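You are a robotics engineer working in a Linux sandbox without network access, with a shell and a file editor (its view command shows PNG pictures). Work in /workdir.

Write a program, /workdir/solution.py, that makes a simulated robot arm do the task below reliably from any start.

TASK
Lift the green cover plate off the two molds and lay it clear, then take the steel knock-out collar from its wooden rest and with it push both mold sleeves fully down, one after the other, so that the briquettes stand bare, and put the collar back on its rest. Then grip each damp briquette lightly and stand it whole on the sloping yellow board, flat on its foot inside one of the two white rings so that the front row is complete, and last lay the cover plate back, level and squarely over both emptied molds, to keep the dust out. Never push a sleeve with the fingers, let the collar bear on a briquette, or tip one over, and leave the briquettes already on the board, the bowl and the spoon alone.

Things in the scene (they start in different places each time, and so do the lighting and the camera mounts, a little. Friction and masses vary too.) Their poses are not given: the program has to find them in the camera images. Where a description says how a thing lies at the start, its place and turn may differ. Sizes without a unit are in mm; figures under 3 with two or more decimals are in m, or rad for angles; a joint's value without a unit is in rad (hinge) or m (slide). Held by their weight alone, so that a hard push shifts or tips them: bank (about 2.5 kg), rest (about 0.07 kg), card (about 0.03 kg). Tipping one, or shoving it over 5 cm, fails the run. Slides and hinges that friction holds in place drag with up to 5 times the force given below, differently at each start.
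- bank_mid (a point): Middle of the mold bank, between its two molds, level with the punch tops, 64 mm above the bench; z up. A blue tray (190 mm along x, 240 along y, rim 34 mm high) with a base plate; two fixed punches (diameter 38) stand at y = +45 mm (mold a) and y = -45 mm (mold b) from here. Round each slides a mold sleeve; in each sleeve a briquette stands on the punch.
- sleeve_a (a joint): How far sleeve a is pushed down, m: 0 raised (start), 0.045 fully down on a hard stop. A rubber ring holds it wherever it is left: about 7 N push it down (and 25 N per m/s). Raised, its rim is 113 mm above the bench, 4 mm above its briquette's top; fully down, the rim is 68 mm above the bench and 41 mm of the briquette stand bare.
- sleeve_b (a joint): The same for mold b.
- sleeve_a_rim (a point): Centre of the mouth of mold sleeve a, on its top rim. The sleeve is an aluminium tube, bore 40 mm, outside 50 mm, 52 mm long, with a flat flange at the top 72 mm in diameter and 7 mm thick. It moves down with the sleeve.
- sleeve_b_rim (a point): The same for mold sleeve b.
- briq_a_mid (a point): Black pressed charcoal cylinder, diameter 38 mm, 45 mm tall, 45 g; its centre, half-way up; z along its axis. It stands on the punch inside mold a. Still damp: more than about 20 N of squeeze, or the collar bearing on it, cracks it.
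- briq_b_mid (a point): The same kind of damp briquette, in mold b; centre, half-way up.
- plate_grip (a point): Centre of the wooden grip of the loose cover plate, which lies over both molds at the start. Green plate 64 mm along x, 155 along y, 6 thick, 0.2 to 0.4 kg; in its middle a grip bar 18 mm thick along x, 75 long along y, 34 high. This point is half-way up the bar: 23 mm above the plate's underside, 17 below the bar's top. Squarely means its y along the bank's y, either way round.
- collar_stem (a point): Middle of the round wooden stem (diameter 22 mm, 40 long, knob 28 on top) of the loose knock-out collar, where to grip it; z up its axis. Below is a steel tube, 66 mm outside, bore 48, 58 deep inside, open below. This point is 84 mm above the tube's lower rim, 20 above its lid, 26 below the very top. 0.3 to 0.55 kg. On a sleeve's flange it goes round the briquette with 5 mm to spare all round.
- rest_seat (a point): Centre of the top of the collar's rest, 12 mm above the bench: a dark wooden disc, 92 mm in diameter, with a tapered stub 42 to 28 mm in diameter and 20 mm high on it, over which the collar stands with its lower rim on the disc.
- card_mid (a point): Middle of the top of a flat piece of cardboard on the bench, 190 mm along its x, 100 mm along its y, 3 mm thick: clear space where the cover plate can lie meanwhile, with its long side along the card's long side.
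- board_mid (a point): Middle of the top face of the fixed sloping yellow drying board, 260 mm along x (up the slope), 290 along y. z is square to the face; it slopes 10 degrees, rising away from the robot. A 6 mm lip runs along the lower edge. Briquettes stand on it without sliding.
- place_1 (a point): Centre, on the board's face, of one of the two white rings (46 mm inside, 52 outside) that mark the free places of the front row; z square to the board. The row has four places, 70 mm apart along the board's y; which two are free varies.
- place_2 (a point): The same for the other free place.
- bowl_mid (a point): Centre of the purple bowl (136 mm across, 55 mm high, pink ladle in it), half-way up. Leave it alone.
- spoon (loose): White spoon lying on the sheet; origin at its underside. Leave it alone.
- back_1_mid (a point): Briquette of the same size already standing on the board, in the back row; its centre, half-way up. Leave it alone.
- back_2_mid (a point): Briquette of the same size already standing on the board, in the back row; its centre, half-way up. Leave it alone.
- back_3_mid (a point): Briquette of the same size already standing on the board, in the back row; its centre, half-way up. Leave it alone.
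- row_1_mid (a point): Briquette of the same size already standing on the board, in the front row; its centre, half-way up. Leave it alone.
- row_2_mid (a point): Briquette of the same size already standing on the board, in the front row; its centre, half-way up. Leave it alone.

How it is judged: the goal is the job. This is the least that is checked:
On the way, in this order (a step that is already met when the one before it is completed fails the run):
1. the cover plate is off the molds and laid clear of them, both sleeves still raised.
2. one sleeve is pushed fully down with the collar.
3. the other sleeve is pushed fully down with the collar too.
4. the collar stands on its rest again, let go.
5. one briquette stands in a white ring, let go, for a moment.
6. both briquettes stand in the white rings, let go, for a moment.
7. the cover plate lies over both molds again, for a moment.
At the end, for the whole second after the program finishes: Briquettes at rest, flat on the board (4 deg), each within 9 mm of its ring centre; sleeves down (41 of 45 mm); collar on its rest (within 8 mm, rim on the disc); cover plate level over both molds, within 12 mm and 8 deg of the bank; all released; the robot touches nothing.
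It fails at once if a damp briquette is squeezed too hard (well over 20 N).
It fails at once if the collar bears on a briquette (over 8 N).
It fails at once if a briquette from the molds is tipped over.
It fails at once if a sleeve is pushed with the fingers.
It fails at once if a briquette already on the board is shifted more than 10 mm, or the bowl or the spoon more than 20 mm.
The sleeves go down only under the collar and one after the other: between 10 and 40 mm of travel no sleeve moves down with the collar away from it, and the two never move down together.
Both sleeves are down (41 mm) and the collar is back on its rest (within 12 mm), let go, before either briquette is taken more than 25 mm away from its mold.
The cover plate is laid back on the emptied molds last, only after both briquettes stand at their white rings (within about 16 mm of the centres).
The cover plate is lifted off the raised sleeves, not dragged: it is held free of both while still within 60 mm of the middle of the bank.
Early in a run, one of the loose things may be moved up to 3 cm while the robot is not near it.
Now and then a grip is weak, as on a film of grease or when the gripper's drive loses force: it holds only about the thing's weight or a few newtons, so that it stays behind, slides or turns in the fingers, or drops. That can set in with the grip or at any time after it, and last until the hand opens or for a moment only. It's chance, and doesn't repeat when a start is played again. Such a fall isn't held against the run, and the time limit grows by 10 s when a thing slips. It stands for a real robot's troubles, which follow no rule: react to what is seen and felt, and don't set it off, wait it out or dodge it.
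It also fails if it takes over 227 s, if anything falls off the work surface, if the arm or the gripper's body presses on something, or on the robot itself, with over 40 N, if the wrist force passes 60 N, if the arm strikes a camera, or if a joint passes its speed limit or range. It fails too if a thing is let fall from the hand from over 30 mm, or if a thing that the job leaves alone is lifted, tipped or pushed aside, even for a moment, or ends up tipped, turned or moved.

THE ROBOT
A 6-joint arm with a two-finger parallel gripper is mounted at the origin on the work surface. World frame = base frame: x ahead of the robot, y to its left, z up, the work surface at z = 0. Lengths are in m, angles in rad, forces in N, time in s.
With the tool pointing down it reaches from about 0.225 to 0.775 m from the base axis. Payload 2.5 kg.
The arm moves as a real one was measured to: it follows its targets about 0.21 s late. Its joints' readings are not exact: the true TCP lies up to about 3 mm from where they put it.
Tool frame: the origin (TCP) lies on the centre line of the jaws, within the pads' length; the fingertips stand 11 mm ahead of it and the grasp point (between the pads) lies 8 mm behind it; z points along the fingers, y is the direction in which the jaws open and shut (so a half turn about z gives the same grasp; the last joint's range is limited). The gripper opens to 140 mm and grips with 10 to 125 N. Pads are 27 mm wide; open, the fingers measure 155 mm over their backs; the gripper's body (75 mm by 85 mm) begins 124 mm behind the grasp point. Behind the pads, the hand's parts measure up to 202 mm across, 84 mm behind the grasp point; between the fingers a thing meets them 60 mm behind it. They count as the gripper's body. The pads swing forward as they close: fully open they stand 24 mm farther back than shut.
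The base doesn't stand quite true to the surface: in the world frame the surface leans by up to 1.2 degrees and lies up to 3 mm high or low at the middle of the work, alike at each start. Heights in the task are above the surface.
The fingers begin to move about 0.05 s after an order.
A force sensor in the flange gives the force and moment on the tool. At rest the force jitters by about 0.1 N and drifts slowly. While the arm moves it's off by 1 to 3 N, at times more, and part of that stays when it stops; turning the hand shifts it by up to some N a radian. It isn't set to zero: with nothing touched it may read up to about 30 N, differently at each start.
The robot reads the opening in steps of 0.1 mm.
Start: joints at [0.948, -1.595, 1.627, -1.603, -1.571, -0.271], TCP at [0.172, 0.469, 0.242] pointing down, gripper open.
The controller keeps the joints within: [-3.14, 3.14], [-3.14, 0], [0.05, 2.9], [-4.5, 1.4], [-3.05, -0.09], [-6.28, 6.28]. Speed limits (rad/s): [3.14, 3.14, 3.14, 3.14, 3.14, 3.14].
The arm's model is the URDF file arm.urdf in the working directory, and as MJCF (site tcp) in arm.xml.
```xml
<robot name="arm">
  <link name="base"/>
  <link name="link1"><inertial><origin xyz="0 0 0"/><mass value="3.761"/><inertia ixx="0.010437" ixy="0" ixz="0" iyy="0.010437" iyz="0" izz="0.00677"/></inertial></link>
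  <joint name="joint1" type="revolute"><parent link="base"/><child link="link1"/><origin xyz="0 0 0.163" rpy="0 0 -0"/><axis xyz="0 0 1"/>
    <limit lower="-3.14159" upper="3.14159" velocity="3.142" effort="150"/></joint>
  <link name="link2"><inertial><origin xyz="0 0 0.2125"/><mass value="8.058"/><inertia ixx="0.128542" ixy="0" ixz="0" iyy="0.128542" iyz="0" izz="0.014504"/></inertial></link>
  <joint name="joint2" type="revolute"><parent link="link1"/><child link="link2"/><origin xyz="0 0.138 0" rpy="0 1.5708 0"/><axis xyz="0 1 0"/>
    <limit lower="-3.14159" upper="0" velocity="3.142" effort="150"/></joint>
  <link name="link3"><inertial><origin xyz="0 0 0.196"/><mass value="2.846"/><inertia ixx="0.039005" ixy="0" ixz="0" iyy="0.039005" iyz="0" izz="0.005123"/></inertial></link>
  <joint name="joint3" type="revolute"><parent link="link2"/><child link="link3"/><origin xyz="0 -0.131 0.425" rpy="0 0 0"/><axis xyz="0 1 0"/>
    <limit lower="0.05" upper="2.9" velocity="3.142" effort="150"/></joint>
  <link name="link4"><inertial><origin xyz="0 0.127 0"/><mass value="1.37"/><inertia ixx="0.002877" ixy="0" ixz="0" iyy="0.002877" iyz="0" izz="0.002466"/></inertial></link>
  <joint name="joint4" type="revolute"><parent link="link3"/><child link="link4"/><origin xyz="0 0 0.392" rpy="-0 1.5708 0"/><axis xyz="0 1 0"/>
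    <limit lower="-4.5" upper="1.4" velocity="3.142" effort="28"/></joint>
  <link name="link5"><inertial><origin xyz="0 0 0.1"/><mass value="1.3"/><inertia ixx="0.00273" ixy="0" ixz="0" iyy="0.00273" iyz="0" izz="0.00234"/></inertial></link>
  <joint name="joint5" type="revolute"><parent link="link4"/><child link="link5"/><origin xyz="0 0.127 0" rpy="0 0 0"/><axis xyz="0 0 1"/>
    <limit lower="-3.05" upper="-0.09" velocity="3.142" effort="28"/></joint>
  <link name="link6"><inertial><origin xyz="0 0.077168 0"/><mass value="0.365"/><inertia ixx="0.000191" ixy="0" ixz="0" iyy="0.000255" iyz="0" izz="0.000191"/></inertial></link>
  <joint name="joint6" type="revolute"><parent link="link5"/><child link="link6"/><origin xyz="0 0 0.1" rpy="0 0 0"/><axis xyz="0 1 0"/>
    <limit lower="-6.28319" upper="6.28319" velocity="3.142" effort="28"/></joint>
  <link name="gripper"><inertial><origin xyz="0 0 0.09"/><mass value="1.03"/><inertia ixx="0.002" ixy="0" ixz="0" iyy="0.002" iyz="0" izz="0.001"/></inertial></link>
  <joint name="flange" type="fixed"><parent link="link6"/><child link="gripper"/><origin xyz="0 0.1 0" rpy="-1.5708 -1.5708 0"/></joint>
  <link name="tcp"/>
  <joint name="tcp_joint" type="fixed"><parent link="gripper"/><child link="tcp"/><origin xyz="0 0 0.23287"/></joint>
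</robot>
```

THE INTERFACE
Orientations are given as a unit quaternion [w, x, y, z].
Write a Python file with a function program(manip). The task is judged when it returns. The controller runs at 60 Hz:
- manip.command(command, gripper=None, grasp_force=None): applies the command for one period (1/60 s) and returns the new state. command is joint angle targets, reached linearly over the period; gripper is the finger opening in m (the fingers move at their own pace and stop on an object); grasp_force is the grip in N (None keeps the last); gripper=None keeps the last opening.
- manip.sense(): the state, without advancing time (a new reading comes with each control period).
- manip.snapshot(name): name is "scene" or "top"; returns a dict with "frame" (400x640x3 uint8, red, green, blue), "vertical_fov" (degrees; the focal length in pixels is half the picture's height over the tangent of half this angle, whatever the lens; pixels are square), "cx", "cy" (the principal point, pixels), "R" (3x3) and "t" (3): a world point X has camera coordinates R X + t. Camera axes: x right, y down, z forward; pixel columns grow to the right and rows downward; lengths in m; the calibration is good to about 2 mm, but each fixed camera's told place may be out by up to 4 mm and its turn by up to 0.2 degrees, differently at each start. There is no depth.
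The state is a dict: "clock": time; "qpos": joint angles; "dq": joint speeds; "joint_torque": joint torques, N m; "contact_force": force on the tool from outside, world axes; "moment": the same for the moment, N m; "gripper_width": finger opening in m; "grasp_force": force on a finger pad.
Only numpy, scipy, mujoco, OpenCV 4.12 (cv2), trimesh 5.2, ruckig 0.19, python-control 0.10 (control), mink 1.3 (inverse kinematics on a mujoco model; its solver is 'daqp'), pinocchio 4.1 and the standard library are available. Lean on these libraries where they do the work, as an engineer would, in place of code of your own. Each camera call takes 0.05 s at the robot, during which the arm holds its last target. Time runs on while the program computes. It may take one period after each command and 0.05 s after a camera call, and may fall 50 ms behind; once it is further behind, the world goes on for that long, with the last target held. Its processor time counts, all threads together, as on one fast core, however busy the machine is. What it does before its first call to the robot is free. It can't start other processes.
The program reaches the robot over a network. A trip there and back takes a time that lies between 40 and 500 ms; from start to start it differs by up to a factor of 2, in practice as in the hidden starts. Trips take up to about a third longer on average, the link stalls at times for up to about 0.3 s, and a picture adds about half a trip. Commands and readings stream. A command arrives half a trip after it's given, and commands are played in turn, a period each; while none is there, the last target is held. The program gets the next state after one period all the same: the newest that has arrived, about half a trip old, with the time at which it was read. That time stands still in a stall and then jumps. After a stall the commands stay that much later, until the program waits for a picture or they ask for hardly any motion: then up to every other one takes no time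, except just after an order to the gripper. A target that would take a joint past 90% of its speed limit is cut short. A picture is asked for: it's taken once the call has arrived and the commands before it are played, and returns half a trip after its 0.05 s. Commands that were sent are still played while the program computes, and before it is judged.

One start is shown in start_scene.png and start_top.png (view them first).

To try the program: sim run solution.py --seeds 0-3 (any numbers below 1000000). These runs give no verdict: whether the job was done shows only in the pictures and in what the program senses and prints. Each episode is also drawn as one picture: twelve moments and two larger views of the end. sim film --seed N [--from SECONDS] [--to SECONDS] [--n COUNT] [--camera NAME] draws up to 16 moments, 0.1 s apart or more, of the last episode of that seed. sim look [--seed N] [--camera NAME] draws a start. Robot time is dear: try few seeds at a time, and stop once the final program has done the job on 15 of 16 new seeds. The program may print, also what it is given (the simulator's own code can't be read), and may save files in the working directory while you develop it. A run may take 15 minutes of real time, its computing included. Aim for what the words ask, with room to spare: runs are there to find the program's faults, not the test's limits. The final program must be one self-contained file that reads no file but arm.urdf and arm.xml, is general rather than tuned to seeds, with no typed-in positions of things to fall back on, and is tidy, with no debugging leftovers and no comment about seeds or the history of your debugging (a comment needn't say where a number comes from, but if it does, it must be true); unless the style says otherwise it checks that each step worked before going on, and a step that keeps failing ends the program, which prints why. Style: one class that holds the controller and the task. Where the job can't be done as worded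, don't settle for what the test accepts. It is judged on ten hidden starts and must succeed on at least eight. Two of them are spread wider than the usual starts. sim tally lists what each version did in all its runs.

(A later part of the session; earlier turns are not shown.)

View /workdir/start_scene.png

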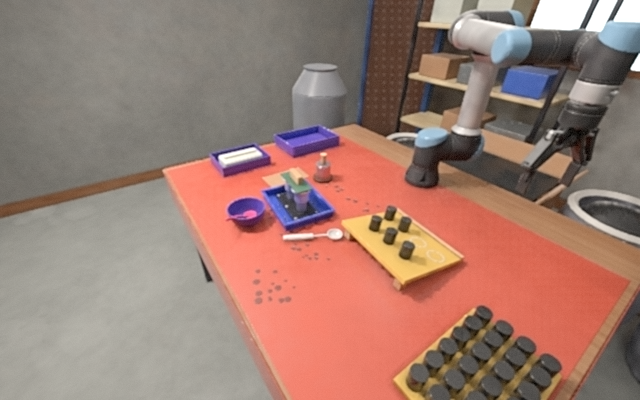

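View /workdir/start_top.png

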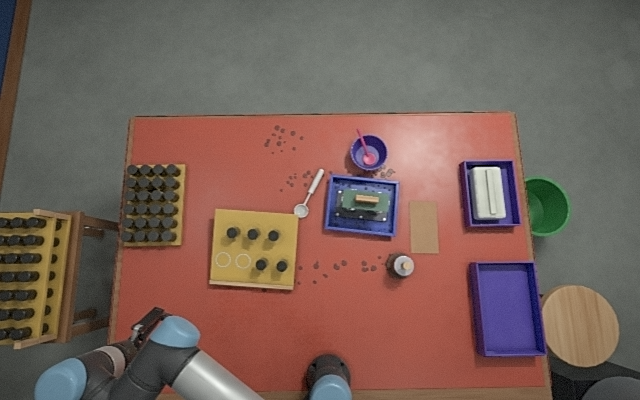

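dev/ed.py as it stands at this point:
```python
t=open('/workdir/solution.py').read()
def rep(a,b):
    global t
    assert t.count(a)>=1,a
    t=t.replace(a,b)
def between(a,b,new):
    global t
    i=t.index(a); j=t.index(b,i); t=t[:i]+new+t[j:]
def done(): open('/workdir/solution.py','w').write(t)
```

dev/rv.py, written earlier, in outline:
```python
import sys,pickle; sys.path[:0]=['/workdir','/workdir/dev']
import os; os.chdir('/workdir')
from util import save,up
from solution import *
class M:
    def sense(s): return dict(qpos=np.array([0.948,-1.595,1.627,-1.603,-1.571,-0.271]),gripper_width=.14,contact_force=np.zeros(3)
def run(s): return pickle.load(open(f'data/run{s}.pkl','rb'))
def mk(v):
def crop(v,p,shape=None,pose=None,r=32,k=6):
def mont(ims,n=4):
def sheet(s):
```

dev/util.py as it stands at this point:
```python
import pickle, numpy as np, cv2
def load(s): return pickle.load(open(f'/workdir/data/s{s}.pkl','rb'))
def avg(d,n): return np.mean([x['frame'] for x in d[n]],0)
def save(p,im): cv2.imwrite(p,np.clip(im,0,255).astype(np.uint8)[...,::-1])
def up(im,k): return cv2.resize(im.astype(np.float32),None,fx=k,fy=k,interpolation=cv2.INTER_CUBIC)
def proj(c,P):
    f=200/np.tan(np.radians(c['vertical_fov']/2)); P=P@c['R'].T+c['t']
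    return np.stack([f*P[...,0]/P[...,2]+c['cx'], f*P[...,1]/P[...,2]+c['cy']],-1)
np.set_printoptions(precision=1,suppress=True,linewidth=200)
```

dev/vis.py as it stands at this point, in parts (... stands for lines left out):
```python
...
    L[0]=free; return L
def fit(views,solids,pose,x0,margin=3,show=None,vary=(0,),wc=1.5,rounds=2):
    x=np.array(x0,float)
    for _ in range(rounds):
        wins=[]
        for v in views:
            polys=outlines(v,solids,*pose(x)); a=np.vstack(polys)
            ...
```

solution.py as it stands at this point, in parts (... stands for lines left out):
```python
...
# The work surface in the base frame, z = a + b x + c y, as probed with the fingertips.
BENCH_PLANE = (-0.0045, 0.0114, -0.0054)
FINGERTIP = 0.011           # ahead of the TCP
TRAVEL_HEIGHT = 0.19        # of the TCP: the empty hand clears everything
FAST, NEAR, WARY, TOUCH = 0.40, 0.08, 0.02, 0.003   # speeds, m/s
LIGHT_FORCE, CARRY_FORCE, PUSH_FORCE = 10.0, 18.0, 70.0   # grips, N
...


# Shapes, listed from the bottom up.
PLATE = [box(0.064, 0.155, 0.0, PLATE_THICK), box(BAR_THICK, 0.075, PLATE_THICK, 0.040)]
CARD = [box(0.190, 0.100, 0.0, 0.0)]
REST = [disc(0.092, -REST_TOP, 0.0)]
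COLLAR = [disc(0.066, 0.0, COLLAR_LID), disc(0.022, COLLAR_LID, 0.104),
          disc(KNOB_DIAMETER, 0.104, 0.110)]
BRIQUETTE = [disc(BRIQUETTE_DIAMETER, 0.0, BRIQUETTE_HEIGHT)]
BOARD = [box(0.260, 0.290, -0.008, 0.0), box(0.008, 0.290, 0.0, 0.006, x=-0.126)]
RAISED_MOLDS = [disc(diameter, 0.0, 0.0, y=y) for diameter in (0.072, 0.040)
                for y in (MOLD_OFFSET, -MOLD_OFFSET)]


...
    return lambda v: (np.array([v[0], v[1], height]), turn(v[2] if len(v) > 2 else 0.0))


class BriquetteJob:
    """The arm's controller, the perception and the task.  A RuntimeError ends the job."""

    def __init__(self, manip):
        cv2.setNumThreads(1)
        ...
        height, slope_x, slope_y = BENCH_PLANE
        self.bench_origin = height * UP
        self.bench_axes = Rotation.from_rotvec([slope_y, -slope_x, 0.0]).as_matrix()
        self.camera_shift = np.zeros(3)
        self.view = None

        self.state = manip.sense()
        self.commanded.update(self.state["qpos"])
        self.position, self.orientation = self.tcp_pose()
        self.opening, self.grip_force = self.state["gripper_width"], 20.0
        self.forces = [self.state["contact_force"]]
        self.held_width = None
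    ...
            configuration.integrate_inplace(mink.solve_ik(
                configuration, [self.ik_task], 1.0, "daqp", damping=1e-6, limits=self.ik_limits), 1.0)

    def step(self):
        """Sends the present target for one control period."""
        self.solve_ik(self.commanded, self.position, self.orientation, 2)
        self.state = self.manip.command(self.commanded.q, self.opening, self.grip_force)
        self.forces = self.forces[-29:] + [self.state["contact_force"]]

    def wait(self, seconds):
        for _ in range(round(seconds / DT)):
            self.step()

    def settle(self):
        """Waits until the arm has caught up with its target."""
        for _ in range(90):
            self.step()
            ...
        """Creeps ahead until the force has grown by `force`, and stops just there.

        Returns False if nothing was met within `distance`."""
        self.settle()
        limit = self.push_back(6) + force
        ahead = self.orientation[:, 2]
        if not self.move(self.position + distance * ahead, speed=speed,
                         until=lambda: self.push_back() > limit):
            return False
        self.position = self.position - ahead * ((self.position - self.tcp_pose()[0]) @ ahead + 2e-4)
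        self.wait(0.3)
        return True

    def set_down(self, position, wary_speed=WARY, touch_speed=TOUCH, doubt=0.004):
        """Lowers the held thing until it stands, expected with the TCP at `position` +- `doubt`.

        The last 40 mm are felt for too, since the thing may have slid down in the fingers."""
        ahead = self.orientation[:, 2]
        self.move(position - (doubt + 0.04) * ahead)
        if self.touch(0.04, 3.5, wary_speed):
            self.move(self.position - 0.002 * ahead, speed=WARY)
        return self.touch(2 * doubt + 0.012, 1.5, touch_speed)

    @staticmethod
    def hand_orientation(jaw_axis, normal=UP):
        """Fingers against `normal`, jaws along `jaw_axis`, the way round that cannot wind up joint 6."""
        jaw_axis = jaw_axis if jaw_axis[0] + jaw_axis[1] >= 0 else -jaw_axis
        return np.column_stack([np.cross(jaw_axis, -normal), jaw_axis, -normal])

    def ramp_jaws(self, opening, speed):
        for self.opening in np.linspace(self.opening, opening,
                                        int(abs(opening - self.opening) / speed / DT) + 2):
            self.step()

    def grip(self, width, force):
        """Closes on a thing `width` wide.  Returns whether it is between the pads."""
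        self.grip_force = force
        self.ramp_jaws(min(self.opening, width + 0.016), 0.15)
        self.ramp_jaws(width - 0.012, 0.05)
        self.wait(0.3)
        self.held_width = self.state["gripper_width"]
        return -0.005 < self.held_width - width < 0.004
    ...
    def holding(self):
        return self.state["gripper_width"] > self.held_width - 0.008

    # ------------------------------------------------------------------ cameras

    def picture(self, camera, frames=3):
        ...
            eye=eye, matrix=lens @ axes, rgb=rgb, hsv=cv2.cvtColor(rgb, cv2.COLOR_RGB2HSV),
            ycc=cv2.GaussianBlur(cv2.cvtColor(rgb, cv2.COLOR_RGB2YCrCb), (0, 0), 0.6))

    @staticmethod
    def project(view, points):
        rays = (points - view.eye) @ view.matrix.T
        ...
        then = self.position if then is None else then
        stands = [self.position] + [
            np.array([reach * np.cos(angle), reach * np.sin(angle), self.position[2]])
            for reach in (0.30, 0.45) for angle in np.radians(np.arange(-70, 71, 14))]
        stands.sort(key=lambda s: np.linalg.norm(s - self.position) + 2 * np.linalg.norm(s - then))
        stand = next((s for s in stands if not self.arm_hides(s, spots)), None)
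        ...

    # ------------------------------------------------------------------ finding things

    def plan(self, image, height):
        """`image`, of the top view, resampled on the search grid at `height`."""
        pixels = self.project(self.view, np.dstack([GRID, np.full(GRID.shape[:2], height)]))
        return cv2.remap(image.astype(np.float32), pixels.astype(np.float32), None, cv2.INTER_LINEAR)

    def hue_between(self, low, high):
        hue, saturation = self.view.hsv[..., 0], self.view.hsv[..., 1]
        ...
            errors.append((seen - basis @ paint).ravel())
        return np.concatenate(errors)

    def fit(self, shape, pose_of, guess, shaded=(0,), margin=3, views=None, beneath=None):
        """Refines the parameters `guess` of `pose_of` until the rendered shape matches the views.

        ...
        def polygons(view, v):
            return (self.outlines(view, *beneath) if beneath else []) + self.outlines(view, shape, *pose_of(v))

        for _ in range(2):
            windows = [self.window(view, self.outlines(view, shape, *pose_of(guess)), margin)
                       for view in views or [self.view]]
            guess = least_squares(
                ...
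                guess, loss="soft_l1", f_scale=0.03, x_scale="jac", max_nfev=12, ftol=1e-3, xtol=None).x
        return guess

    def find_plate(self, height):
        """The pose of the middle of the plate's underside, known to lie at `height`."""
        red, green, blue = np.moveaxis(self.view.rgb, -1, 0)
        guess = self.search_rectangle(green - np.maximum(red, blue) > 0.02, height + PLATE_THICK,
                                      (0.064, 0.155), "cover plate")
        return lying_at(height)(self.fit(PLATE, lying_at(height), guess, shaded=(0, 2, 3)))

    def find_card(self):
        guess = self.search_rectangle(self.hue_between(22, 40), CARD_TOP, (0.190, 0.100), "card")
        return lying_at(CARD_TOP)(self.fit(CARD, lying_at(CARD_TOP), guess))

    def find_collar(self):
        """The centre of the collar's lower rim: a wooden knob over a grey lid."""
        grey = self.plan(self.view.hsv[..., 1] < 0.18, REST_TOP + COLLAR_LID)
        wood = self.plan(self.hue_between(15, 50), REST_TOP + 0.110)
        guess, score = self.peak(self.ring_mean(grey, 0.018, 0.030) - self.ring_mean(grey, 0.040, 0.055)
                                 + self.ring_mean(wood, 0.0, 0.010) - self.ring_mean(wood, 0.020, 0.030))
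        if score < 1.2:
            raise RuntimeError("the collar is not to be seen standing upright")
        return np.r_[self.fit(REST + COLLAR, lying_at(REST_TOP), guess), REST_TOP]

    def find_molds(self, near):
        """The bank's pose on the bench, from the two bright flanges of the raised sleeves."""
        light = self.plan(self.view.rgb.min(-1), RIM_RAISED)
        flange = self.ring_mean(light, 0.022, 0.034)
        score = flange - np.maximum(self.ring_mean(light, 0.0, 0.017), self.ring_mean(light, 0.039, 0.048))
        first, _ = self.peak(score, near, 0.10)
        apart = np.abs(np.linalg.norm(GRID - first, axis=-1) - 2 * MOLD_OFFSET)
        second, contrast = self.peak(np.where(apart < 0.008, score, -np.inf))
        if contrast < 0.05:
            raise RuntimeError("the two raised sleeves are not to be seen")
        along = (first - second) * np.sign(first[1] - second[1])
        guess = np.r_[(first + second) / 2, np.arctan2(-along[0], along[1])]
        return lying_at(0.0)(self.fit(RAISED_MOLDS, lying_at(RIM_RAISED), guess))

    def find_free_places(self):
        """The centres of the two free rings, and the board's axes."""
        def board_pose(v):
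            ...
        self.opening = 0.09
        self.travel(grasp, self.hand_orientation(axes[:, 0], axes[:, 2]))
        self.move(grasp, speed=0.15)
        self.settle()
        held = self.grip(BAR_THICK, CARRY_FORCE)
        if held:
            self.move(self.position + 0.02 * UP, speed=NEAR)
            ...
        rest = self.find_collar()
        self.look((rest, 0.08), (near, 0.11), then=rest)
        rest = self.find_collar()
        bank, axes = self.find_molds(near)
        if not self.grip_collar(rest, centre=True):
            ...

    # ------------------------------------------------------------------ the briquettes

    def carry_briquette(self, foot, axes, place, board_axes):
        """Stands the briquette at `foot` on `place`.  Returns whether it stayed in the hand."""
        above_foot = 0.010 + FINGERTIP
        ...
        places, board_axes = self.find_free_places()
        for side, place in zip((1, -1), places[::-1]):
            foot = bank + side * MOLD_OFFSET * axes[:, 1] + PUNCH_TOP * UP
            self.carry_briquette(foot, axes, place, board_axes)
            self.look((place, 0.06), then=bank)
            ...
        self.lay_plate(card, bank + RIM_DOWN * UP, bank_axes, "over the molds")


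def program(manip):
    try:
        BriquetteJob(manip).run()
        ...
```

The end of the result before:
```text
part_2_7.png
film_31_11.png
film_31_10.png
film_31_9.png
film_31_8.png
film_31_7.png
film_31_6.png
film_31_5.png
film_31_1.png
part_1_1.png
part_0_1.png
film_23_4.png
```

View /workdir/pics/part_2_7.png

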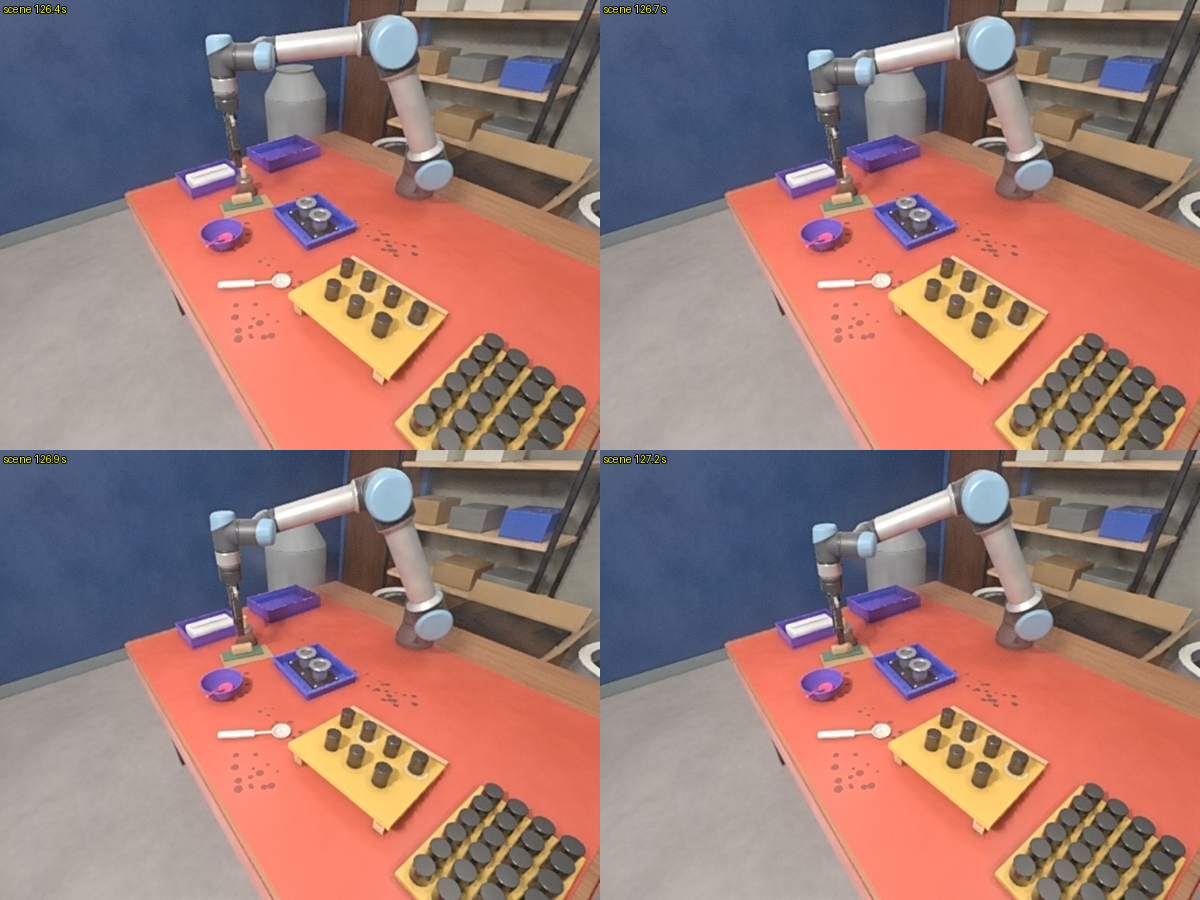

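```bash
cd /workdir; cp solution.py dev/v2.py; cd dev; python3 - <<'E'
from ed import *
between("TRAVEL_HEIGHT = ","# Grid on",'''TRAVEL_HEIGHT = 0.245       # of the TCP: the empty hand clears even the collar on a raised sleeve
CLEARANCE = 0.03            # under a carried thing, which may slide down in the fingers
FAST, CARRY, NEAR, WARY, TOUCH = 0.40, 0.25, 0.08, 0.02, 0.003      # speeds, m/s
# Grips, N.  Both are light enough that a thing set down too early just slides in the pads.
LIGHT_GRIP, FIRM_GRIP = 10.0, 18.0

PLATE_THICK, BAR_THICK, BAR_LENGTH = 0.006, 0.018, 0.075
CARD_TOP, REST_TOP = 0.003, 0.012
COLLAR_DIAMETER, COLLAR_LID, COLLAR_TOP, KNOB_DIAMETER = 0.066, 0.064, 0.110, 0.028
RIM_RAISED, RIM_DOWN, PUNCH_TOP, MOLD_OFFSET = 0.113, 0.068, 0.064, 0.045
BRIQUETTE_DIAMETER, BRIQUETTE_HEIGHT = 0.038, 0.045
BOARD_SLOPE = np.radians(10)
# The rows in the board's own frame; their distances from its middle are measured from pictures.
FRONT_ROW = np.array([[-0.045, y, 0.0] for y in (0.105, 0.035, -0.035, -0.105)])
BACK_ROW = np.array([[0.055, y, 0.0] for y in (0.07, 0.0, -0.07)])

# Height of the TCP above the underside of each thing when it is gripped.
PLATE_GRASP = PLATE_THICK + 0.005 + FINGERTIP
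COLLAR_GRASP = COLLAR_LID + 0.004 + FINGERTIP
TUBE_GRASP = 0.040 + FINGERTIP
BRIQUETTE_GRASP = 0.010 + FINGERTIP

''')
rep("box(BAR_THICK, 0.075,","box(BAR_THICK, BAR_LENGTH,")
rep("disc(0.066, 0.0, COLLAR_LID)","disc(COLLAR_DIAMETER, 0.0, COLLAR_LID)")
rep("disc(KNOB_DIAMETER, 0.104, 0.110)","disc(KNOB_DIAMETER, 0.104, COLLAR_TOP)")
rep('''class BriquetteJob:
    """The arm's controller, the perception and the task.  A RuntimeError ends the job."""
''','''def apart(a, b):
    """The horizontal distance between two points."""
    return np.linalg.norm(a[:2] - b[:2])


class BriquetteJob:
    """The arm's controller, the perception and the task.

    An InterruptedError means that a grip failed: the step looks again and retries.
    A RuntimeError ends the job."""
''')
rep('''        self.camera_shift = np.zeros(3)
        self.view = None
''','''
        self.camera_shift = np.zeros(3)     # correction of the top camera's place
        self.calibrated = False
        self.view = None                    # the latest top picture
        self.bank = self.bank_axes = self.board = self.board_axes = self.rest = None
        self.rim_heights = [RIM_RAISED, RIM_RAISED]
''')
rep('''self.state["gripper_width"], 20.0''','''self.state["gripper_width"], FIRM_GRIP''')
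between("    def step(self)","    def wait",'''    def step(self):
        """Sends the present target for one control period, and watches the thing in the hand."""
        self.solve_ik(self.commanded, self.position, self.orientation, 2)
        if np.linalg.norm(self.ik_task.compute_error(self.commanded)) > 0.003:
            raise RuntimeError("a pose is out of the arm's reach")
        self.state = self.manip.command(self.commanded.q, self.opening, self.grip_force)
        self.forces = self.forces[-29:] + [self.state["contact_force"]]
        if self.held_width is not None and self.state["gripper_width"] < self.held_width - 0.004:
            self.held_width = None
            raise InterruptedError("it slid out of the fingers")

''')
between("    def rise(","    def touch",'''    def rise(self):
        if self.position[2] < TRAVEL_HEIGHT:
            self.move(np.r_[self.position[:2], TRAVEL_HEIGHT])

    def reach(self, grasp, orientation, opening):
        """Brings the empty hand to `grasp`: up, across, and in along the fingers."""
        self.rise()
        self.opening = opening
        ready = grasp - 0.06 * orientation[:, 2]
        self.move(np.r_[ready[:2], max(ready[2], TRAVEL_HEIGHT)], orientation)
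        self.move(ready)
        self.move(grasp, speed=0.15)
        self.settle()

''')
rep('''        self.settle()
        limit = self.push_back(6) + force
''','''        limit = self.push_back(6) + force
''')
between("    def set_down","    @staticmethod\n    def hand_or",'''    def set_down(self, position, wary_speed=WARY, touch_speed=TOUCH, doubt=0.004):
        """Lowers the held thing until it stands, expected with the TCP at `position` +- `doubt`.

        The clearance above that is felt through too, since the thing may hang low."""
        ahead = self.orientation[:, 2]
        wary = np.clip((position - self.position) @ ahead - doubt, 0.0, CLEARANCE)
        self.move(position - (doubt + wary) * ahead, speed=CARRY)
        self.settle()
        if self.touch(wary, 3.5, wary_speed):
            self.move(self.position - 0.002 * ahead, speed=WARY)
        loaded = self.push_back(6)
        self.settle()
        if self.push_back(6) < loaded + 2.5:
            self.touch(2 * doubt + 0.008, 1.5, touch_speed)

    def lift(self, height, speed=CARRY):
        """Lifts the held thing straight up.  If the grip is felt to weaken, puts it back instead."""
        start = self.position
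        if (self.move(start + 0.012 * UP, speed=0.05, until=self.grip_weak)
                or self.move(np.r_[start[:2], height], speed=speed, until=self.grip_weak)):
            self.set_down(start)
            raise InterruptedError("the grip went weak")

''')
between("    def grip(self","    # ------------------------------------------------------------------ cameras",'''    def grip_weak(self):
        return self.state["grasp_force"] < 0.8 * self.grip_force

    def grip(self, width, force=FIRM_GRIP):
        """Closes on a thing `width` wide and checks that it is held."""
        self.grip_force = force
        self.ramp_jaws(min(self.opening, width + 0.016), 0.15)
        self.ramp_jaws(width - 0.012, 0.05)
        self.wait(0.3)
        if abs(self.state["gripper_width"] - width) > 0.004 or self.grip_weak():
            raise InterruptedError("the jaws did not take hold")
        self.held_width = self.state["gripper_width"]

    def grip_lightly(self, width):
        """Like grip, but slowly, and the hand gives way to the pad that meets the thing first."""
        self.grip_force = LIGHT_GRIP
        self.ramp_jaws(width + 0.008, 0.06)
        free, across = np.mean(self.forces[-6:], axis=0), self.orientation[:, 1]
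        for self.opening in np.linspace(self.opening, width - 0.004, round(1.4 / DT)):
            side_force = (self.forces[-1] - free) @ self.bench_axes @ across
            if abs(side_force) > 1.5:
                self.position = self.position + np.clip(4e-4 * side_force, -0.002, 0.002) * DT * across
            self.step()
        self.grip(width, LIGHT_GRIP)

    def release(self, spare=0.02):
        """Opens the jaws, gently at first, by `spare`."""
        self.held_width = None
        width = self.state["gripper_width"]
        self.opening = max(self.opening, width - 0.002)
        self.ramp_jaws(width + 0.006, 0.04)
        self.ramp_jaws(width + spare, 0.15)
        self.wait(0.2)

    def withdraw(self):
        """Lets go and backs out along the fingers."""
        self.release()
        self.move(self.position - 0.05 * self.orientation[:, 2], speed=CARRY)

''')
rep("for reach in (0.30, 0.45) for angle in np.radians(np.arange(-70, 71, 14))]","for reach in (0.30, 0.45) for angle in np.radians(np.arange(-75, 76, 15))]")
rep("        self.wait(0.3)\n        self.view","        self.wait(0.35)\n        self.view")
rep('''    def plan(self, image, height):
        """`image`, of the top view, resampled on the search grid at `height`."""
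        pixels = self.project(self.view, np.dstack([GRID, np.full(GRID.shape[:2], height)]))
        return cv2.remap(image.astype(np.float32), pixels.astype(np.float32), None, cv2.INTER_LINEAR)
''','''    def sample(self, view, image, points):
        """The values of `image`, which belongs to `view`, at a 2-D array of points in space."""
        pixels = self.project(view, points).astype(np.float32)
        return cv2.remap(image.astype(np.float32), pixels, None, cv2.INTER_LINEAR)

    def plan(self, image, height):
        """`image`, of the top view, resampled on the search grid at `height`."""
        return self.sample(self.view, image, np.dstack([GRID, np.full(GRID.shape[:2], height)]))

    def along_ray(self, point, height):
        """The point at `height` that the top camera sees in line with `point`."""
        eye = self.view.eye
        return eye + (point - eye) * (eye[2] - height) / (eye[2] - point[2])

    @staticmethod
    def green(view):
        red, green, blue = np.moveaxis(view.rgb, -1, 0)
        return green - np.maximum(red, blue) > 0.04 * green + 0.005
''')
between("    def find_plate","    def find_card",'''    def find_plate(self, height):
        """The pose of the middle of the plate's underside, known to lie level at `height`."""
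        guess = self.search_rectangle(self.green(self.view), height + PLATE_THICK, (0.064, 0.155),
                                      "cover plate")
        return lying_at(height)(self.fit(PLATE, lying_at(height), guess, shaded=(0, 2, 3)))

    def find_fallen_plate(self):
        """The plate's pose from both cameras, at any height and possibly aslant."""
        def pose_of(v):
            return v[:3], Rotation.from_euler("ZXY", v[3:]).as_matrix()

        side = self.picture("scene")
        x, y, yaw = self.search_rectangle(self.green(self.view), 0.05, (0.064, 0.155), "cover plate")
        middles = np.array([self.along_ray(np.array([x, y, 0.05]), z) for z in np.arange(0, 0.13, 0.004)])
        face = np.mgrid[-0.028:0.029:0.008, -0.07:0.071:0.01, 0.006:0.007].reshape(3, -1).T @ turn(yaw).T
        share = self.sample(side, self.green(side), middles[:, None] + face).mean(1)
        middle, axes = pose_of(self.fit(PLATE, pose_of, np.r_[middles[share.argmax()], yaw, 0.0, 0.0],
                                        shaded=(0, 2), margin=4, views=[self.view, side], rounds=4))
        if axes[2, 2] < np.cos(np.radians(45)):
            raise RuntimeError("the cover plate has fallen on its side")
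        support = min([CARD_TOP] + self.rim_heights, key=lambda height: abs(height - middle[2]))
        if axes[2, 2] > np.cos(np.radians(7)) and abs(support - middle[2]) < 0.01:
            return self.find_plate(support)
        return middle + 0.006 * axes[:, 2], axes        # errs on the safe side for the fingertips

''')
rep("views=None, beneath=None):","views=None, beneath=None, rounds=2):")
rep("        for _ in range(2):\n            windows","        for _ in range(rounds):\n            windows")
between("    def find_collar","    def find_molds",'''    def molds(self):
        """The centres of the two sleeves' rims."""
        return [self.bank + side * MOLD_OFFSET * self.bank_axes[:, 1] + height * UP
                for side, height in zip((1, -1), self.rim_heights)]

    def footing(self, seen, above):
        """Foot and axes of an upright thing whose point `above` its foot is in line with `seen`."""
        def foot_at(height):
            return self.along_ray(seen, height + above) - above * UP

        for rim in sorted(self.molds(), key=lambda rim: -rim[2]):
            if apart(foot_at(rim[2]), rim) < 0.046:
                return foot_at(rim[2]), self.bank_axes
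        normal, ray = self.board_axes[:, 2], seen - self.view.eye
        foot = seen + ray * ((self.board - seen) @ normal + above) / (ray @ normal) - above * normal
        if np.all(np.abs((foot - self.board) @ self.board_axes)[:2] < (0.130, 0.145)):
            return foot, self.board_axes
        in_tray = np.all(np.abs((foot_at(0.0) - self.bank) @ self.bank_axes)[:2] < (0.095, 0.120))
        return foot_at(REST_TOP if in_tray or apart(foot_at(REST_TOP), self.rest) < 0.046 else 0.0), np.eye(3)

    def search_collar(self):
        """A point in line with the middle of the collar's lid: a wooden knob over a grey disc."""
        grey = self.plan(self.view.hsv[..., 1] < 0.2, REST_TOP + COLLAR_LID)
        wood = self.plan(self.hue_between(15, 50), REST_TOP + COLLAR_TOP)
        knob = self.ring_mean(wood, 0.0, 0.010) - self.ring_mean(wood, 0.020, 0.030)
        place, score = self.peak(knob * self.ring_mean(grey, 0.018, 0.030))
        if score < 0.25:
            raise RuntimeError("the collar is not to be seen standing upright")
        return np.r_[place, REST_TOP + COLLAR_LID]

    def find_collar_on_rest(self):
        """The centre of the collar's lower rim."""
        return np.r_[self.fit(REST + COLLAR, lying_at(REST_TOP), self.search_collar()[:2]), REST_TOP]

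    def find_collar(self):
        """The centre of the collar's lower rim, wherever it stands."""
        rim, _ = self.footing(self.search_collar(), COLLAR_LID)
        if apart(rim, self.rest) < 0.012:
            return self.find_collar_on_rest()
        beneath = (FLANGES, self.bank + rim[2] * UP, self.bank_axes) if rim[2] >= RIM_DOWN else None
        return np.r_[self.fit(COLLAR, lying_at(rim[2]), rim[:2], beneath=beneath), rim[2]]

''')
rep("RAISED_MOLDS = [disc(diameter, 0.0, 0.0, y=y) for diameter in (0.072, 0.040)\n                for y in (MOLD_OFFSET, -MOLD_OFFSET)]","FLANGES = [disc(diameter, 0.0, 0.0, y=y) for diameter in (0.072, 0.040)\n           for y in (MOLD_OFFSET, -MOLD_OFFSET)]")
rep("RAISED_MOLDS","FLANGES")
rep("""        apart = np.abs(np.linalg.norm(GRID - first, axis=-1) - 2 * MOLD_OFFSET)
        second, contrast = self.peak(np.where(apart < 0.008, score, -np.inf))""","""        spaced = np.abs(np.linalg.norm(GRID - first, axis=-1) - 2 * MOLD_OFFSET) < 0.008
        second, contrast = self.peak(np.where(spaced, score, -np.inf))""")
between("    def find_free_places","def program",'''    def find_board(self):
        """The board's pose: its height from both cameras, the rest from the top one."""
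        def pose_of(v):
            return v[:3], turn(v[3], BOARD_SLOPE)

        rise = 0.260 * np.sin(BOARD_SLOPE)
        x, y, yaw = self.search_rectangle(self.hue_between(36, 60), rise, (0.256, 0.290), "board")
        pose = self.fit(BOARD, pose_of, [x, y, rise, yaw], shaded=(0, 2), margin=5,
                        views=[self.view, self.picture("scene")])
        x, y, yaw = self.fit(BOARD, lambda v: pose_of(np.insert(v, 2, pose[2])), np.delete(pose, 2),
                             shaded=(0, 2))
        middle, axes = pose_of(np.array([x, y, pose[2], yaw]))
        row = middle + FRONT_ROW @ axes.T
        red, _, blue = self.sample(self.view, self.view.rgb, (row + 0.035 * axes[:, 2])[None])[0].T
        taken = np.sort(np.argsort(red - blue)[:2])         # charcoal is grey, the board yellow
        middle = middle + np.mean([self.fit_briquette(row[i], axes) - row[i] for i in taken], axis=0)
        return middle, axes, taken

    def fit_briquette(self, foot, axes):
        """The foot of a briquette that stands close to `foot` on a face with these axes."""
        def pose_of(v):
            return foot + axes[:, :2] @ v, axes

        return pose_of(self.fit(BRIQUETTE, pose_of, [0.0, 0.0]))[0]

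    def find_briquette(self, near, others):
        """Foot and axes of the briquette near `near` that is none of those standing at `others`."""
        above = 0.035
        level = near[2] + above
        value = self.plan(self.view.hsv[..., 2], level)
        grey = self.plan(self.view.hsv[..., 1] < 0.35, level)
        score = self.ring_mean(grey, 0.0, 0.012) * (
            1 - self.ring_mean(value, 0.0, 0.016) / (self.ring_mean(value, 0.024, 0.033) + 0.01))
        for other in others:
            score[np.linalg.norm(GRID - self.along_ray(other + above * UP, level)[:2], axis=-1) < 0.028] = 0
        place, contrast = self.peak(score, near, SEARCH_RADIUS)
        if contrast < 0.2:
            raise RuntimeError("a briquette is lost from sight")
        foot, axes = self.footing(np.r_[place, level], above)
        return self.fit_briquette(foot, axes), axes

    # ------------------------------------------------------------------ the cover plate

    def collar_in_way(self, plate, axes):
        """Whether jaws across the plate's bar would come too close to the collar."""
        across, along, _ = np.abs((self.rest - plate) @ axes)
        return across < 0.095 and along < min(0.06, across)

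    def carry_plate(self, plate, axes, goal, goal_axes):
        """Takes the plate by its bar and lays it at `goal`."""
        side, width = (1, BAR_LENGTH) if self.collar_in_way(plate, axes) else (0, BAR_THICK)
        self.reach(plate + PLATE_GRASP * axes[:, 2], self.hand_orientation(axes[:, side], axes[:, 2]),
                   width + 0.028)
        self.grip(width)
        height = RIM_RAISED + CLEARANCE + PLATE_GRASP
        self.lift(height + 0.08 * np.hypot(*axes[:2, 2]))
        self.move(np.r_[goal[:2], self.position[2]], self.hand_orientation(goal_axes[:, side]), CARRY)
        self.set_down(goal + PLATE_GRASP * UP)

    def lay_plate(self, plate, goal, goal_axes, tolerance, where):
        """Lays the plate, last seen at `plate`, at `goal` to within (distance, angle)."""
        self.look((plate, 0.11), then=plate)
        plate, axes = self.find_plate(plate[2])
        for _ in range(TRIES):
            try:
                self.carry_plate(plate, axes, goal, goal_axes)
                laid = abs(self.position[2] - PLATE_GRASP - goal[2]) < 0.003
            except InterruptedError as trouble:
                print(f"Cover plate: {trouble}.")
                laid = False
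            near = np.r_[self.tcp_pose()[0][:2], goal[2]]
            self.withdraw()
            self.look((near, 0.11 if laid else SEARCH_RADIUS + 0.05))
            plate, axes = self.find_plate(goal[2]) if laid else self.find_fallen_plate()
            if (plate[2] == goal[2] and apart(plate, goal) < tolerance[0]
                    and abs(axes[:, 0] @ goal_axes[:, 1]) < tolerance[1]):
                return plate
        raise RuntimeError(f"the cover plate could not be laid {where}")

    # ------------------------------------------------------------------ the collar

    def take_collar(self, rim, centre):
        """Grips the collar's stem, if asked after centring its tube with two grips at right angles."""
        orientation = self.hand_orientation(turn(np.radians(-40))[:, 0])
        if centre:
            self.reach(rim + TUBE_GRASP * UP, self.hand_orientation(turn(np.radians(50))[:, 0]), 0.092)
            self.grip(COLLAR_DIAMETER)
            self.release(0.024)
            self.move(self.position, orientation)
            self.wait(0.2)
            self.grip(COLLAR_DIAMETER)
            self.release(0.008)
            self.move(rim + COLLAR_GRASP * UP, speed=NEAR)
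            self.settle()
        else:
            self.reach(rim + COLLAR_GRASP * UP, orientation, 0.055)
        self.grip(KNOB_DIAMETER)

    def carry_collar(self, rim, wary_speed=WARY):
        """Carries the held collar over the molds and lowers it onto `rim`."""
        height = RIM_RAISED + CLEARANCE + COLLAR_GRASP
        self.lift(height, 0.12)
        self.settle()
        self.move(np.r_[rim[:2], height], speed=CARRY)
        self.set_down(rim + COLLAR_GRASP * UP, wary_speed)

    def calibrate(self):
        """Stands the centred collar on a raised sleeve, which bears its weight, and looks at it.

        The offset between where it was put and where it is seen corrects the camera."""
        rim = self.molds()[0]
        self.carry_collar(rim, wary_speed=0.01)
        self.withdraw()
        self.look((rim, 0.10))
        shift = rim - self.find_collar()
        if np.linalg.norm(shift) > 0.014:
            raise InterruptedError("it does not stand where it was put")
        self.camera_shift, self.calibrated = shift, True
        self.bank, self.board = self.bank + shift, self.board + shift
        self.take_collar(rim, centre=False)

    def push_sleeve(self, index):
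        """Pushes a sleeve onto its stop with the held collar."""
        rim = self.molds()[index]
        self.carry_collar(rim)
        top, free = self.position[2], self.push_back(6)
        bottom = np.r_[rim[:2], RIM_DOWN + COLLAR_GRASP]
        try:
            stopped = self.move(bottom + 0.004 * UP, speed=0.015, until=lambda: self.push_back() > free + 42)
            if not stopped:
                self.move(bottom + 0.002 * UP, speed=TOUCH)
                limit = self.push_back(12) + 5.0
                stopped = self.move(bottom - 0.007 * UP, speed=0.001, until=lambda: self.push_back() > limit)
        finally:
            self.position = np.r_[rim[:2], self.tcp_pose()[0][2] + 0.0005]
            self.rim_heights[index] = max(RIM_DOWN, rim[2] - (top - self.position[2]))
        if not stopped or (self.position[2] > bottom[2] + 0.0025 and self.rim_heights[index] > RIM_DOWN + 0.002):
            raise InterruptedError("the sleeve did not reach its stop")
        self.rim_heights[index] = RIM_DOWN
        self.pushed[index] = True

    def knock_out(self, near):
        """Pushes both sleeves of the bank near `near` down and returns the collar to its rest."""
        self.look((self.rest, 0.09), (near, 0.11), then=self.rest)
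        collar = self.rest = self.find_collar_on_rest()
        self.bank, self.bank_axes = self.find_molds(near)
        for _ in range(TRIES):
            try:
                self.take_collar(collar, centre=collar[2] < RIM_DOWN or not self.calibrated)
                if not self.calibrated:
                    self.calibrate()
                for index in (0, 1):
                    if not self.pushed[index]:
                        self.push_sleeve(index)
                self.carry_collar(self.rest)
            except InterruptedError as trouble:
                print(f"Collar: {trouble}.")
            near = np.r_[self.tcp_pose()[0][:2], REST_TOP]
            self.withdraw()
            self.look((near, SEARCH_RADIUS))
            collar = self.find_collar()
            if all(self.pushed) and apart(collar, self.rest) < 0.006:
                return
            if not self.calibrated and apart(collar, self.rest) < 0.012:
                self.rest = collar
        raise RuntimeError("the sleeves could not be knocked out and the collar put back")

    # ------------------------------------------------------------------ the briquettes

    def carry_briquette(self, foot, axes, place):
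        """Takes the briquette at `foot` and stands it on `place` on the board."""
        normal = self.board_axes[:, 2]
        self.reach(foot + BRIQUETTE_GRASP * axes[:, 2], self.hand_orientation(axes[:, 0], axes[:, 2]), 0.062)
        self.grip_lightly(BRIQUETTE_DIAMETER)
        height = PUNCH_TOP + BRIQUETTE_HEIGHT + CLEARANCE + BRIQUETTE_GRASP
        self.lift(height)
        self.move(place + normal * (height - place[2]) / normal[2],
                  self.hand_orientation(self.board_axes[:, 0], normal), CARRY)
        self.set_down(place + BRIQUETTE_GRASP * normal, touch_speed=0.002, doubt=0.007)

    def stand_briquette(self, foot, place, others):
        """Moves the briquette at `foot` into the ring at `place` and checks it there."""
        axes = self.bank_axes
        for _ in range(TRIES):
            try:
                self.carry_briquette(foot, axes, place)
            except InterruptedError as trouble:
                print(f"Briquette: {trouble}.")
            near = np.r_[self.tcp_pose()[0][:2], place[2]]
            self.withdraw()
            self.look((near, SEARCH_RADIUS), then=self.bank)
            foot, axes = self.find_briquette(near, others)
            if apart(foot, place) < 0.0055:
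                return
            for rim in self.molds():
                if apart(foot, rim) < 0.004:
                    foot = np.r_[rim[:2], PUNCH_TOP]
        raise RuntimeError("a briquette could not be stood in its ring")

    def stand_briquettes(self, taken):
        """Fills the front row, starting with the mold nearer the board and the farther ring."""
        row = self.board + FRONT_ROW @ self.board_axes.T
        standing = [*row[taken], *(self.board + BACK_ROW @ self.board_axes.T)]
        feet = sorted((np.r_[rim[:2], PUNCH_TOP] for rim in self.molds()), key=lambda f: apart(f, self.board))
        for place in sorted(np.delete(row, taken, axis=0), key=lambda p: -apart(p, self.bank)):
            foot = feet.pop(0)
            self.stand_briquette(foot, place, standing + feet)
            standing.append(place)

    # ------------------------------------------------------------------ the job

    def run(self):
        self.view = self.picture("top")
        over_molds, _ = self.find_plate(RIM_RAISED)
        card, card_axes = self.find_card()
        self.rest = self.find_collar_on_rest()
        self.board, self.board_axes, taken = self.find_board()

        plate = self.lay_plate(over_molds, card, card_axes @ turn(np.pi / 2), (0.02, np.radians(12)),
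                               "on the card")
        self.knock_out(over_molds)
        self.stand_briquettes(taken)
        self.lay_plate(plate, self.bank + RIM_DOWN * UP, self.bank_axes, (0.006, np.radians(4)),
                       "over the molds")


''')
rep("        self.rim_heights = [RIM_RAISED, RIM_RAISED]\n","        self.rim_heights, self.pushed = [RIM_RAISED, RIM_RAISED], [False, False]\n")
rep("TRIES = 4\n","TRIES = 4\nSEARCH_RADIUS = 0.11        # round the place where a thing left the hand\n")
done()
E
cat > t6.py <<'E'
from rv import *
import util
class M2(M):
    def snapshot(s,n): s.k+=1; return s.d[n][s.k%4]
for s in range(12):
    m=M2(); m.k=0; m.d=util.load(s); J=BriquetteJob(m); J.view=J.picture('top')
    p,R=J.find_plate(RIM_RAISED); J.rest=J.find_collar_on_rest(); b=J.find_board(); J.rim_heights=[.5,.5]; q,Q=J.find_fallen_plate()
    print(s,p*1e3,J.rest*1e3,b[0]*1e3,b[2],'fallen',(q-.006*Q[:,2]-p)*1e3,np.degrees(np.arccos(Q[2,2])).round(1))
for s in (1,2,3,4,6,8,10,11):
    r=run(s); V=[v for v in map(mk,r['views'])]; ev=r['ev']; m=M2(); m.k=0; m.d=util.load(s); J=BriquetteJob(m); J.view=J.picture('top'); J.board,J.board_axes,taken=J.find_board(); J.rest=J.find_collar_on_rest()
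    J.bank,J.bank_axes=[e[2] for e in ev if e[1]=='find_molds'][0]
    tc=[e for e in ev if e[1]=='calibrate'][0]; J.view=[v for v in V if v.t<tc[0]][-1]; print(s,'collar',(J.molds()[0]-J.find_collar())*1e3,tc[2]*1e3)
    J.bank=J.bank+tc[2]; J.rim_heights=[RIM_DOWN]*2; row=J.board+FRONT_ROW@J.board_axes.T; st=[*row[taken],*(J.board+BACK_ROW@J.board_axes.T)]
    pl=np.delete(row,taken,0); tb=[e[0] for e in ev if e[1]=='carry_briquette']; feet=[np.r_[r[:2],PUNCH_TOP] for r in J.molds()]
    pk=J.peak; J.peak=lambda *a:(lambda r:(print('%.2f'%r[1],end=' '),r)[1])(pk(*a))
    J.view=[v for v in V if v.t<tb[0] and v.cam=='top'][-1]; print((J.find_briquette(np.r_[feet[0][:2],.037],st+feet[1:])[0]-feet[0])*1e3,end=' ')
    J.view=[v for v in V if v.t>tb[0]][0]; print((J.find_briquette(pl[0],st+feet[1:])[0]-pl[0])*1e3,end=' ')
    try: print('EMPTY',J.find_briquette(np.r_[feet[0][:2],.037],st+feet[1:])[0]-feet[0],end=' ')
    except RuntimeError: pass
    J.view=[v for v in V if v.t>tb[1]][0]; print((J.find_briquette(pl[1],st+[pl[0]])[0]-pl[1])*1e3)
E
python3 t6.py
```

```text
0 [ 566.32 -165.61  113.  ] [ 309.6  -299.35   12.  ] [455.49 235.82  46.  ] [0 2] fallen [ 1.41 -0.7  -3.2 ] 1.6
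1 [ 593.43 -101.09  113.  ] [ 364.54 -359.75   12.  ] [488.05 283.5   41.63] [0 2] fallen [ 2.3  -1.37 -8.49] 1.2
2 [ 575.01 -186.74  113.  ] [ 345.11 -360.25   12.  ] [525.34 342.6   47.07] [2 3] fallen [-0.58  0.5   0.26] 1.8
3 [ 561.98 -176.    113.  ] [ 407.77 -435.96   12.  ] [534.65 267.38  42.03] [1 3] fallen [-0.78  0.24 -2.25] 2.5
4 [ 456.21 -102.57  113.  ] [ 345.02 -287.58   12.  ] [443.39 333.53  42.62] [0 3] fallen [ 1.11 -1.62 -4.4 ] 3.7
5 [587.43 -27.93 113.  ] [ 510.52 -249.72   12.  ] [561.32 305.47  46.26] [1 2] fallen [-0.21 -1.01 -2.37] 2.4
6 [554.28 -67.2  113.  ] [ 386.77 -312.93   12.  ] [548.27 301.87  44.37] [1 2] fallen [ 1.08 -1.44 -2.74] 1.8
7 [465.13 -79.16 113.  ] [ 546.07 -417.48   12.  ] [606.09 308.91  45.32] [1 3] fallen [-1.05  1.13  4.23] 1.5
8 [446.5   40.94 113.  ] [ 378.29 -328.92   12.  ] [480.34 354.69  43.14] [0 2] fallen [ 1.18  0.09 -3.24] 1.5
9 [508.2  -36.44 113.  ] [ 424.38 -423.59   12.  ] [588.93 334.1   47.33] [1 2] fallen [-0.81  0.62  1.53] 1.1
10 [ 643.95 -113.48  113.  ] [ 444.5  -327.21   12.  ] [643.83 305.18  40.88] [0 2] fallen [ 1.39 -1.01 -5.8 ] 1.8
11 [ 405.02 -187.72  113.  ] [ 359.44 -408.4    12.  ] [615.52 329.03  40.71] [1 3] fallen [ 1.08 -1.23 -3.09] 2.1
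1 collar [ 0.99  1.91 -0.  ] [0.22 1.46 0.  ]
0.51 [-2.62  0.36  4.  ] 0.39 [ 2.58 -0.73  0.46] 0.44 EMPTY [ 0.04 -0.04  0.  ] 0.48 [ 2.71 -1.19  0.49]
2 collar [-2.09  0.55 -0.  ] [-2.25  0.6   0.  ]
0.53 [-37.63 -40.16 -52.  ] 0.52 [-0.43 -0.77 -0.08] 0.54 EMPTY [-0.04 -0.04 -0.05] 0.49 [-1.27  0.35 -0.22]
3 collar [-1.14  0.05 -0.  ] [-1.41 -0.27  0.  ]
0.56 [-2.43  1.12  4.  ] 0.59 [-1.31 -0.3  -0.23] 0.58 EMPTY [-0.03 -0.05 -0.05] 0.57 [-1.41 -0.5  -0.25]
4 collar [-1.23  0.84 -0.  ] [ 0.14 -0.44  0.  ]
0.64 [-1.67  1.28  4.  ] 0.55 [ 1.09 -0.39  0.18] 0.47 EMPTY [ 0.04  0.04 -0.05] 0.54 [ 0.83 -0.37  0.14]
6 collar [-0.24 -0.09 -0.  ] [ 0.03 -0.35  0.  ]
0.50 [-2.5  0.9  4. ] 0.49 [ 2.51 -1.5   0.41] 0.37 EMPTY [-0.03 -0.04 -0.05] 0.46 [ 2.08 -1.06  0.35]
8 collar [-2.05  0.8  -0.  ] [-2.72  1.33  0.  ]
0.60 [-1.2  -1.21  4.  ] 0.62 [-1.93  1.49 -0.35] 0.51 EMPTY [ 0.04 -0.04 -0.05] 0.62 [-1.64  1.47 -0.3 ]
10 collar [-0.18  0.79 -0.  ] [-0.37  0.34  0.  ]
0.50 [-1.98 -0.55  4.  ] 0.48 [-0.52 -0.16 -0.09] 0.44 EMPTY [ 0.02 -0.05  0.  ] 0.46 [-0.95 -0.59 -0.17]
11 collar [ 0.53  0.33 -0.  ] [-0.47 -0.36  0.  ]
0.51 [0.56 2.17 4.  ] 0.54 [-2.06  1.02 -0.35] 0.52 EMPTY [-0.08  0.02 -0.05] 0.55 [-2.01  1.16 -0.34]
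```

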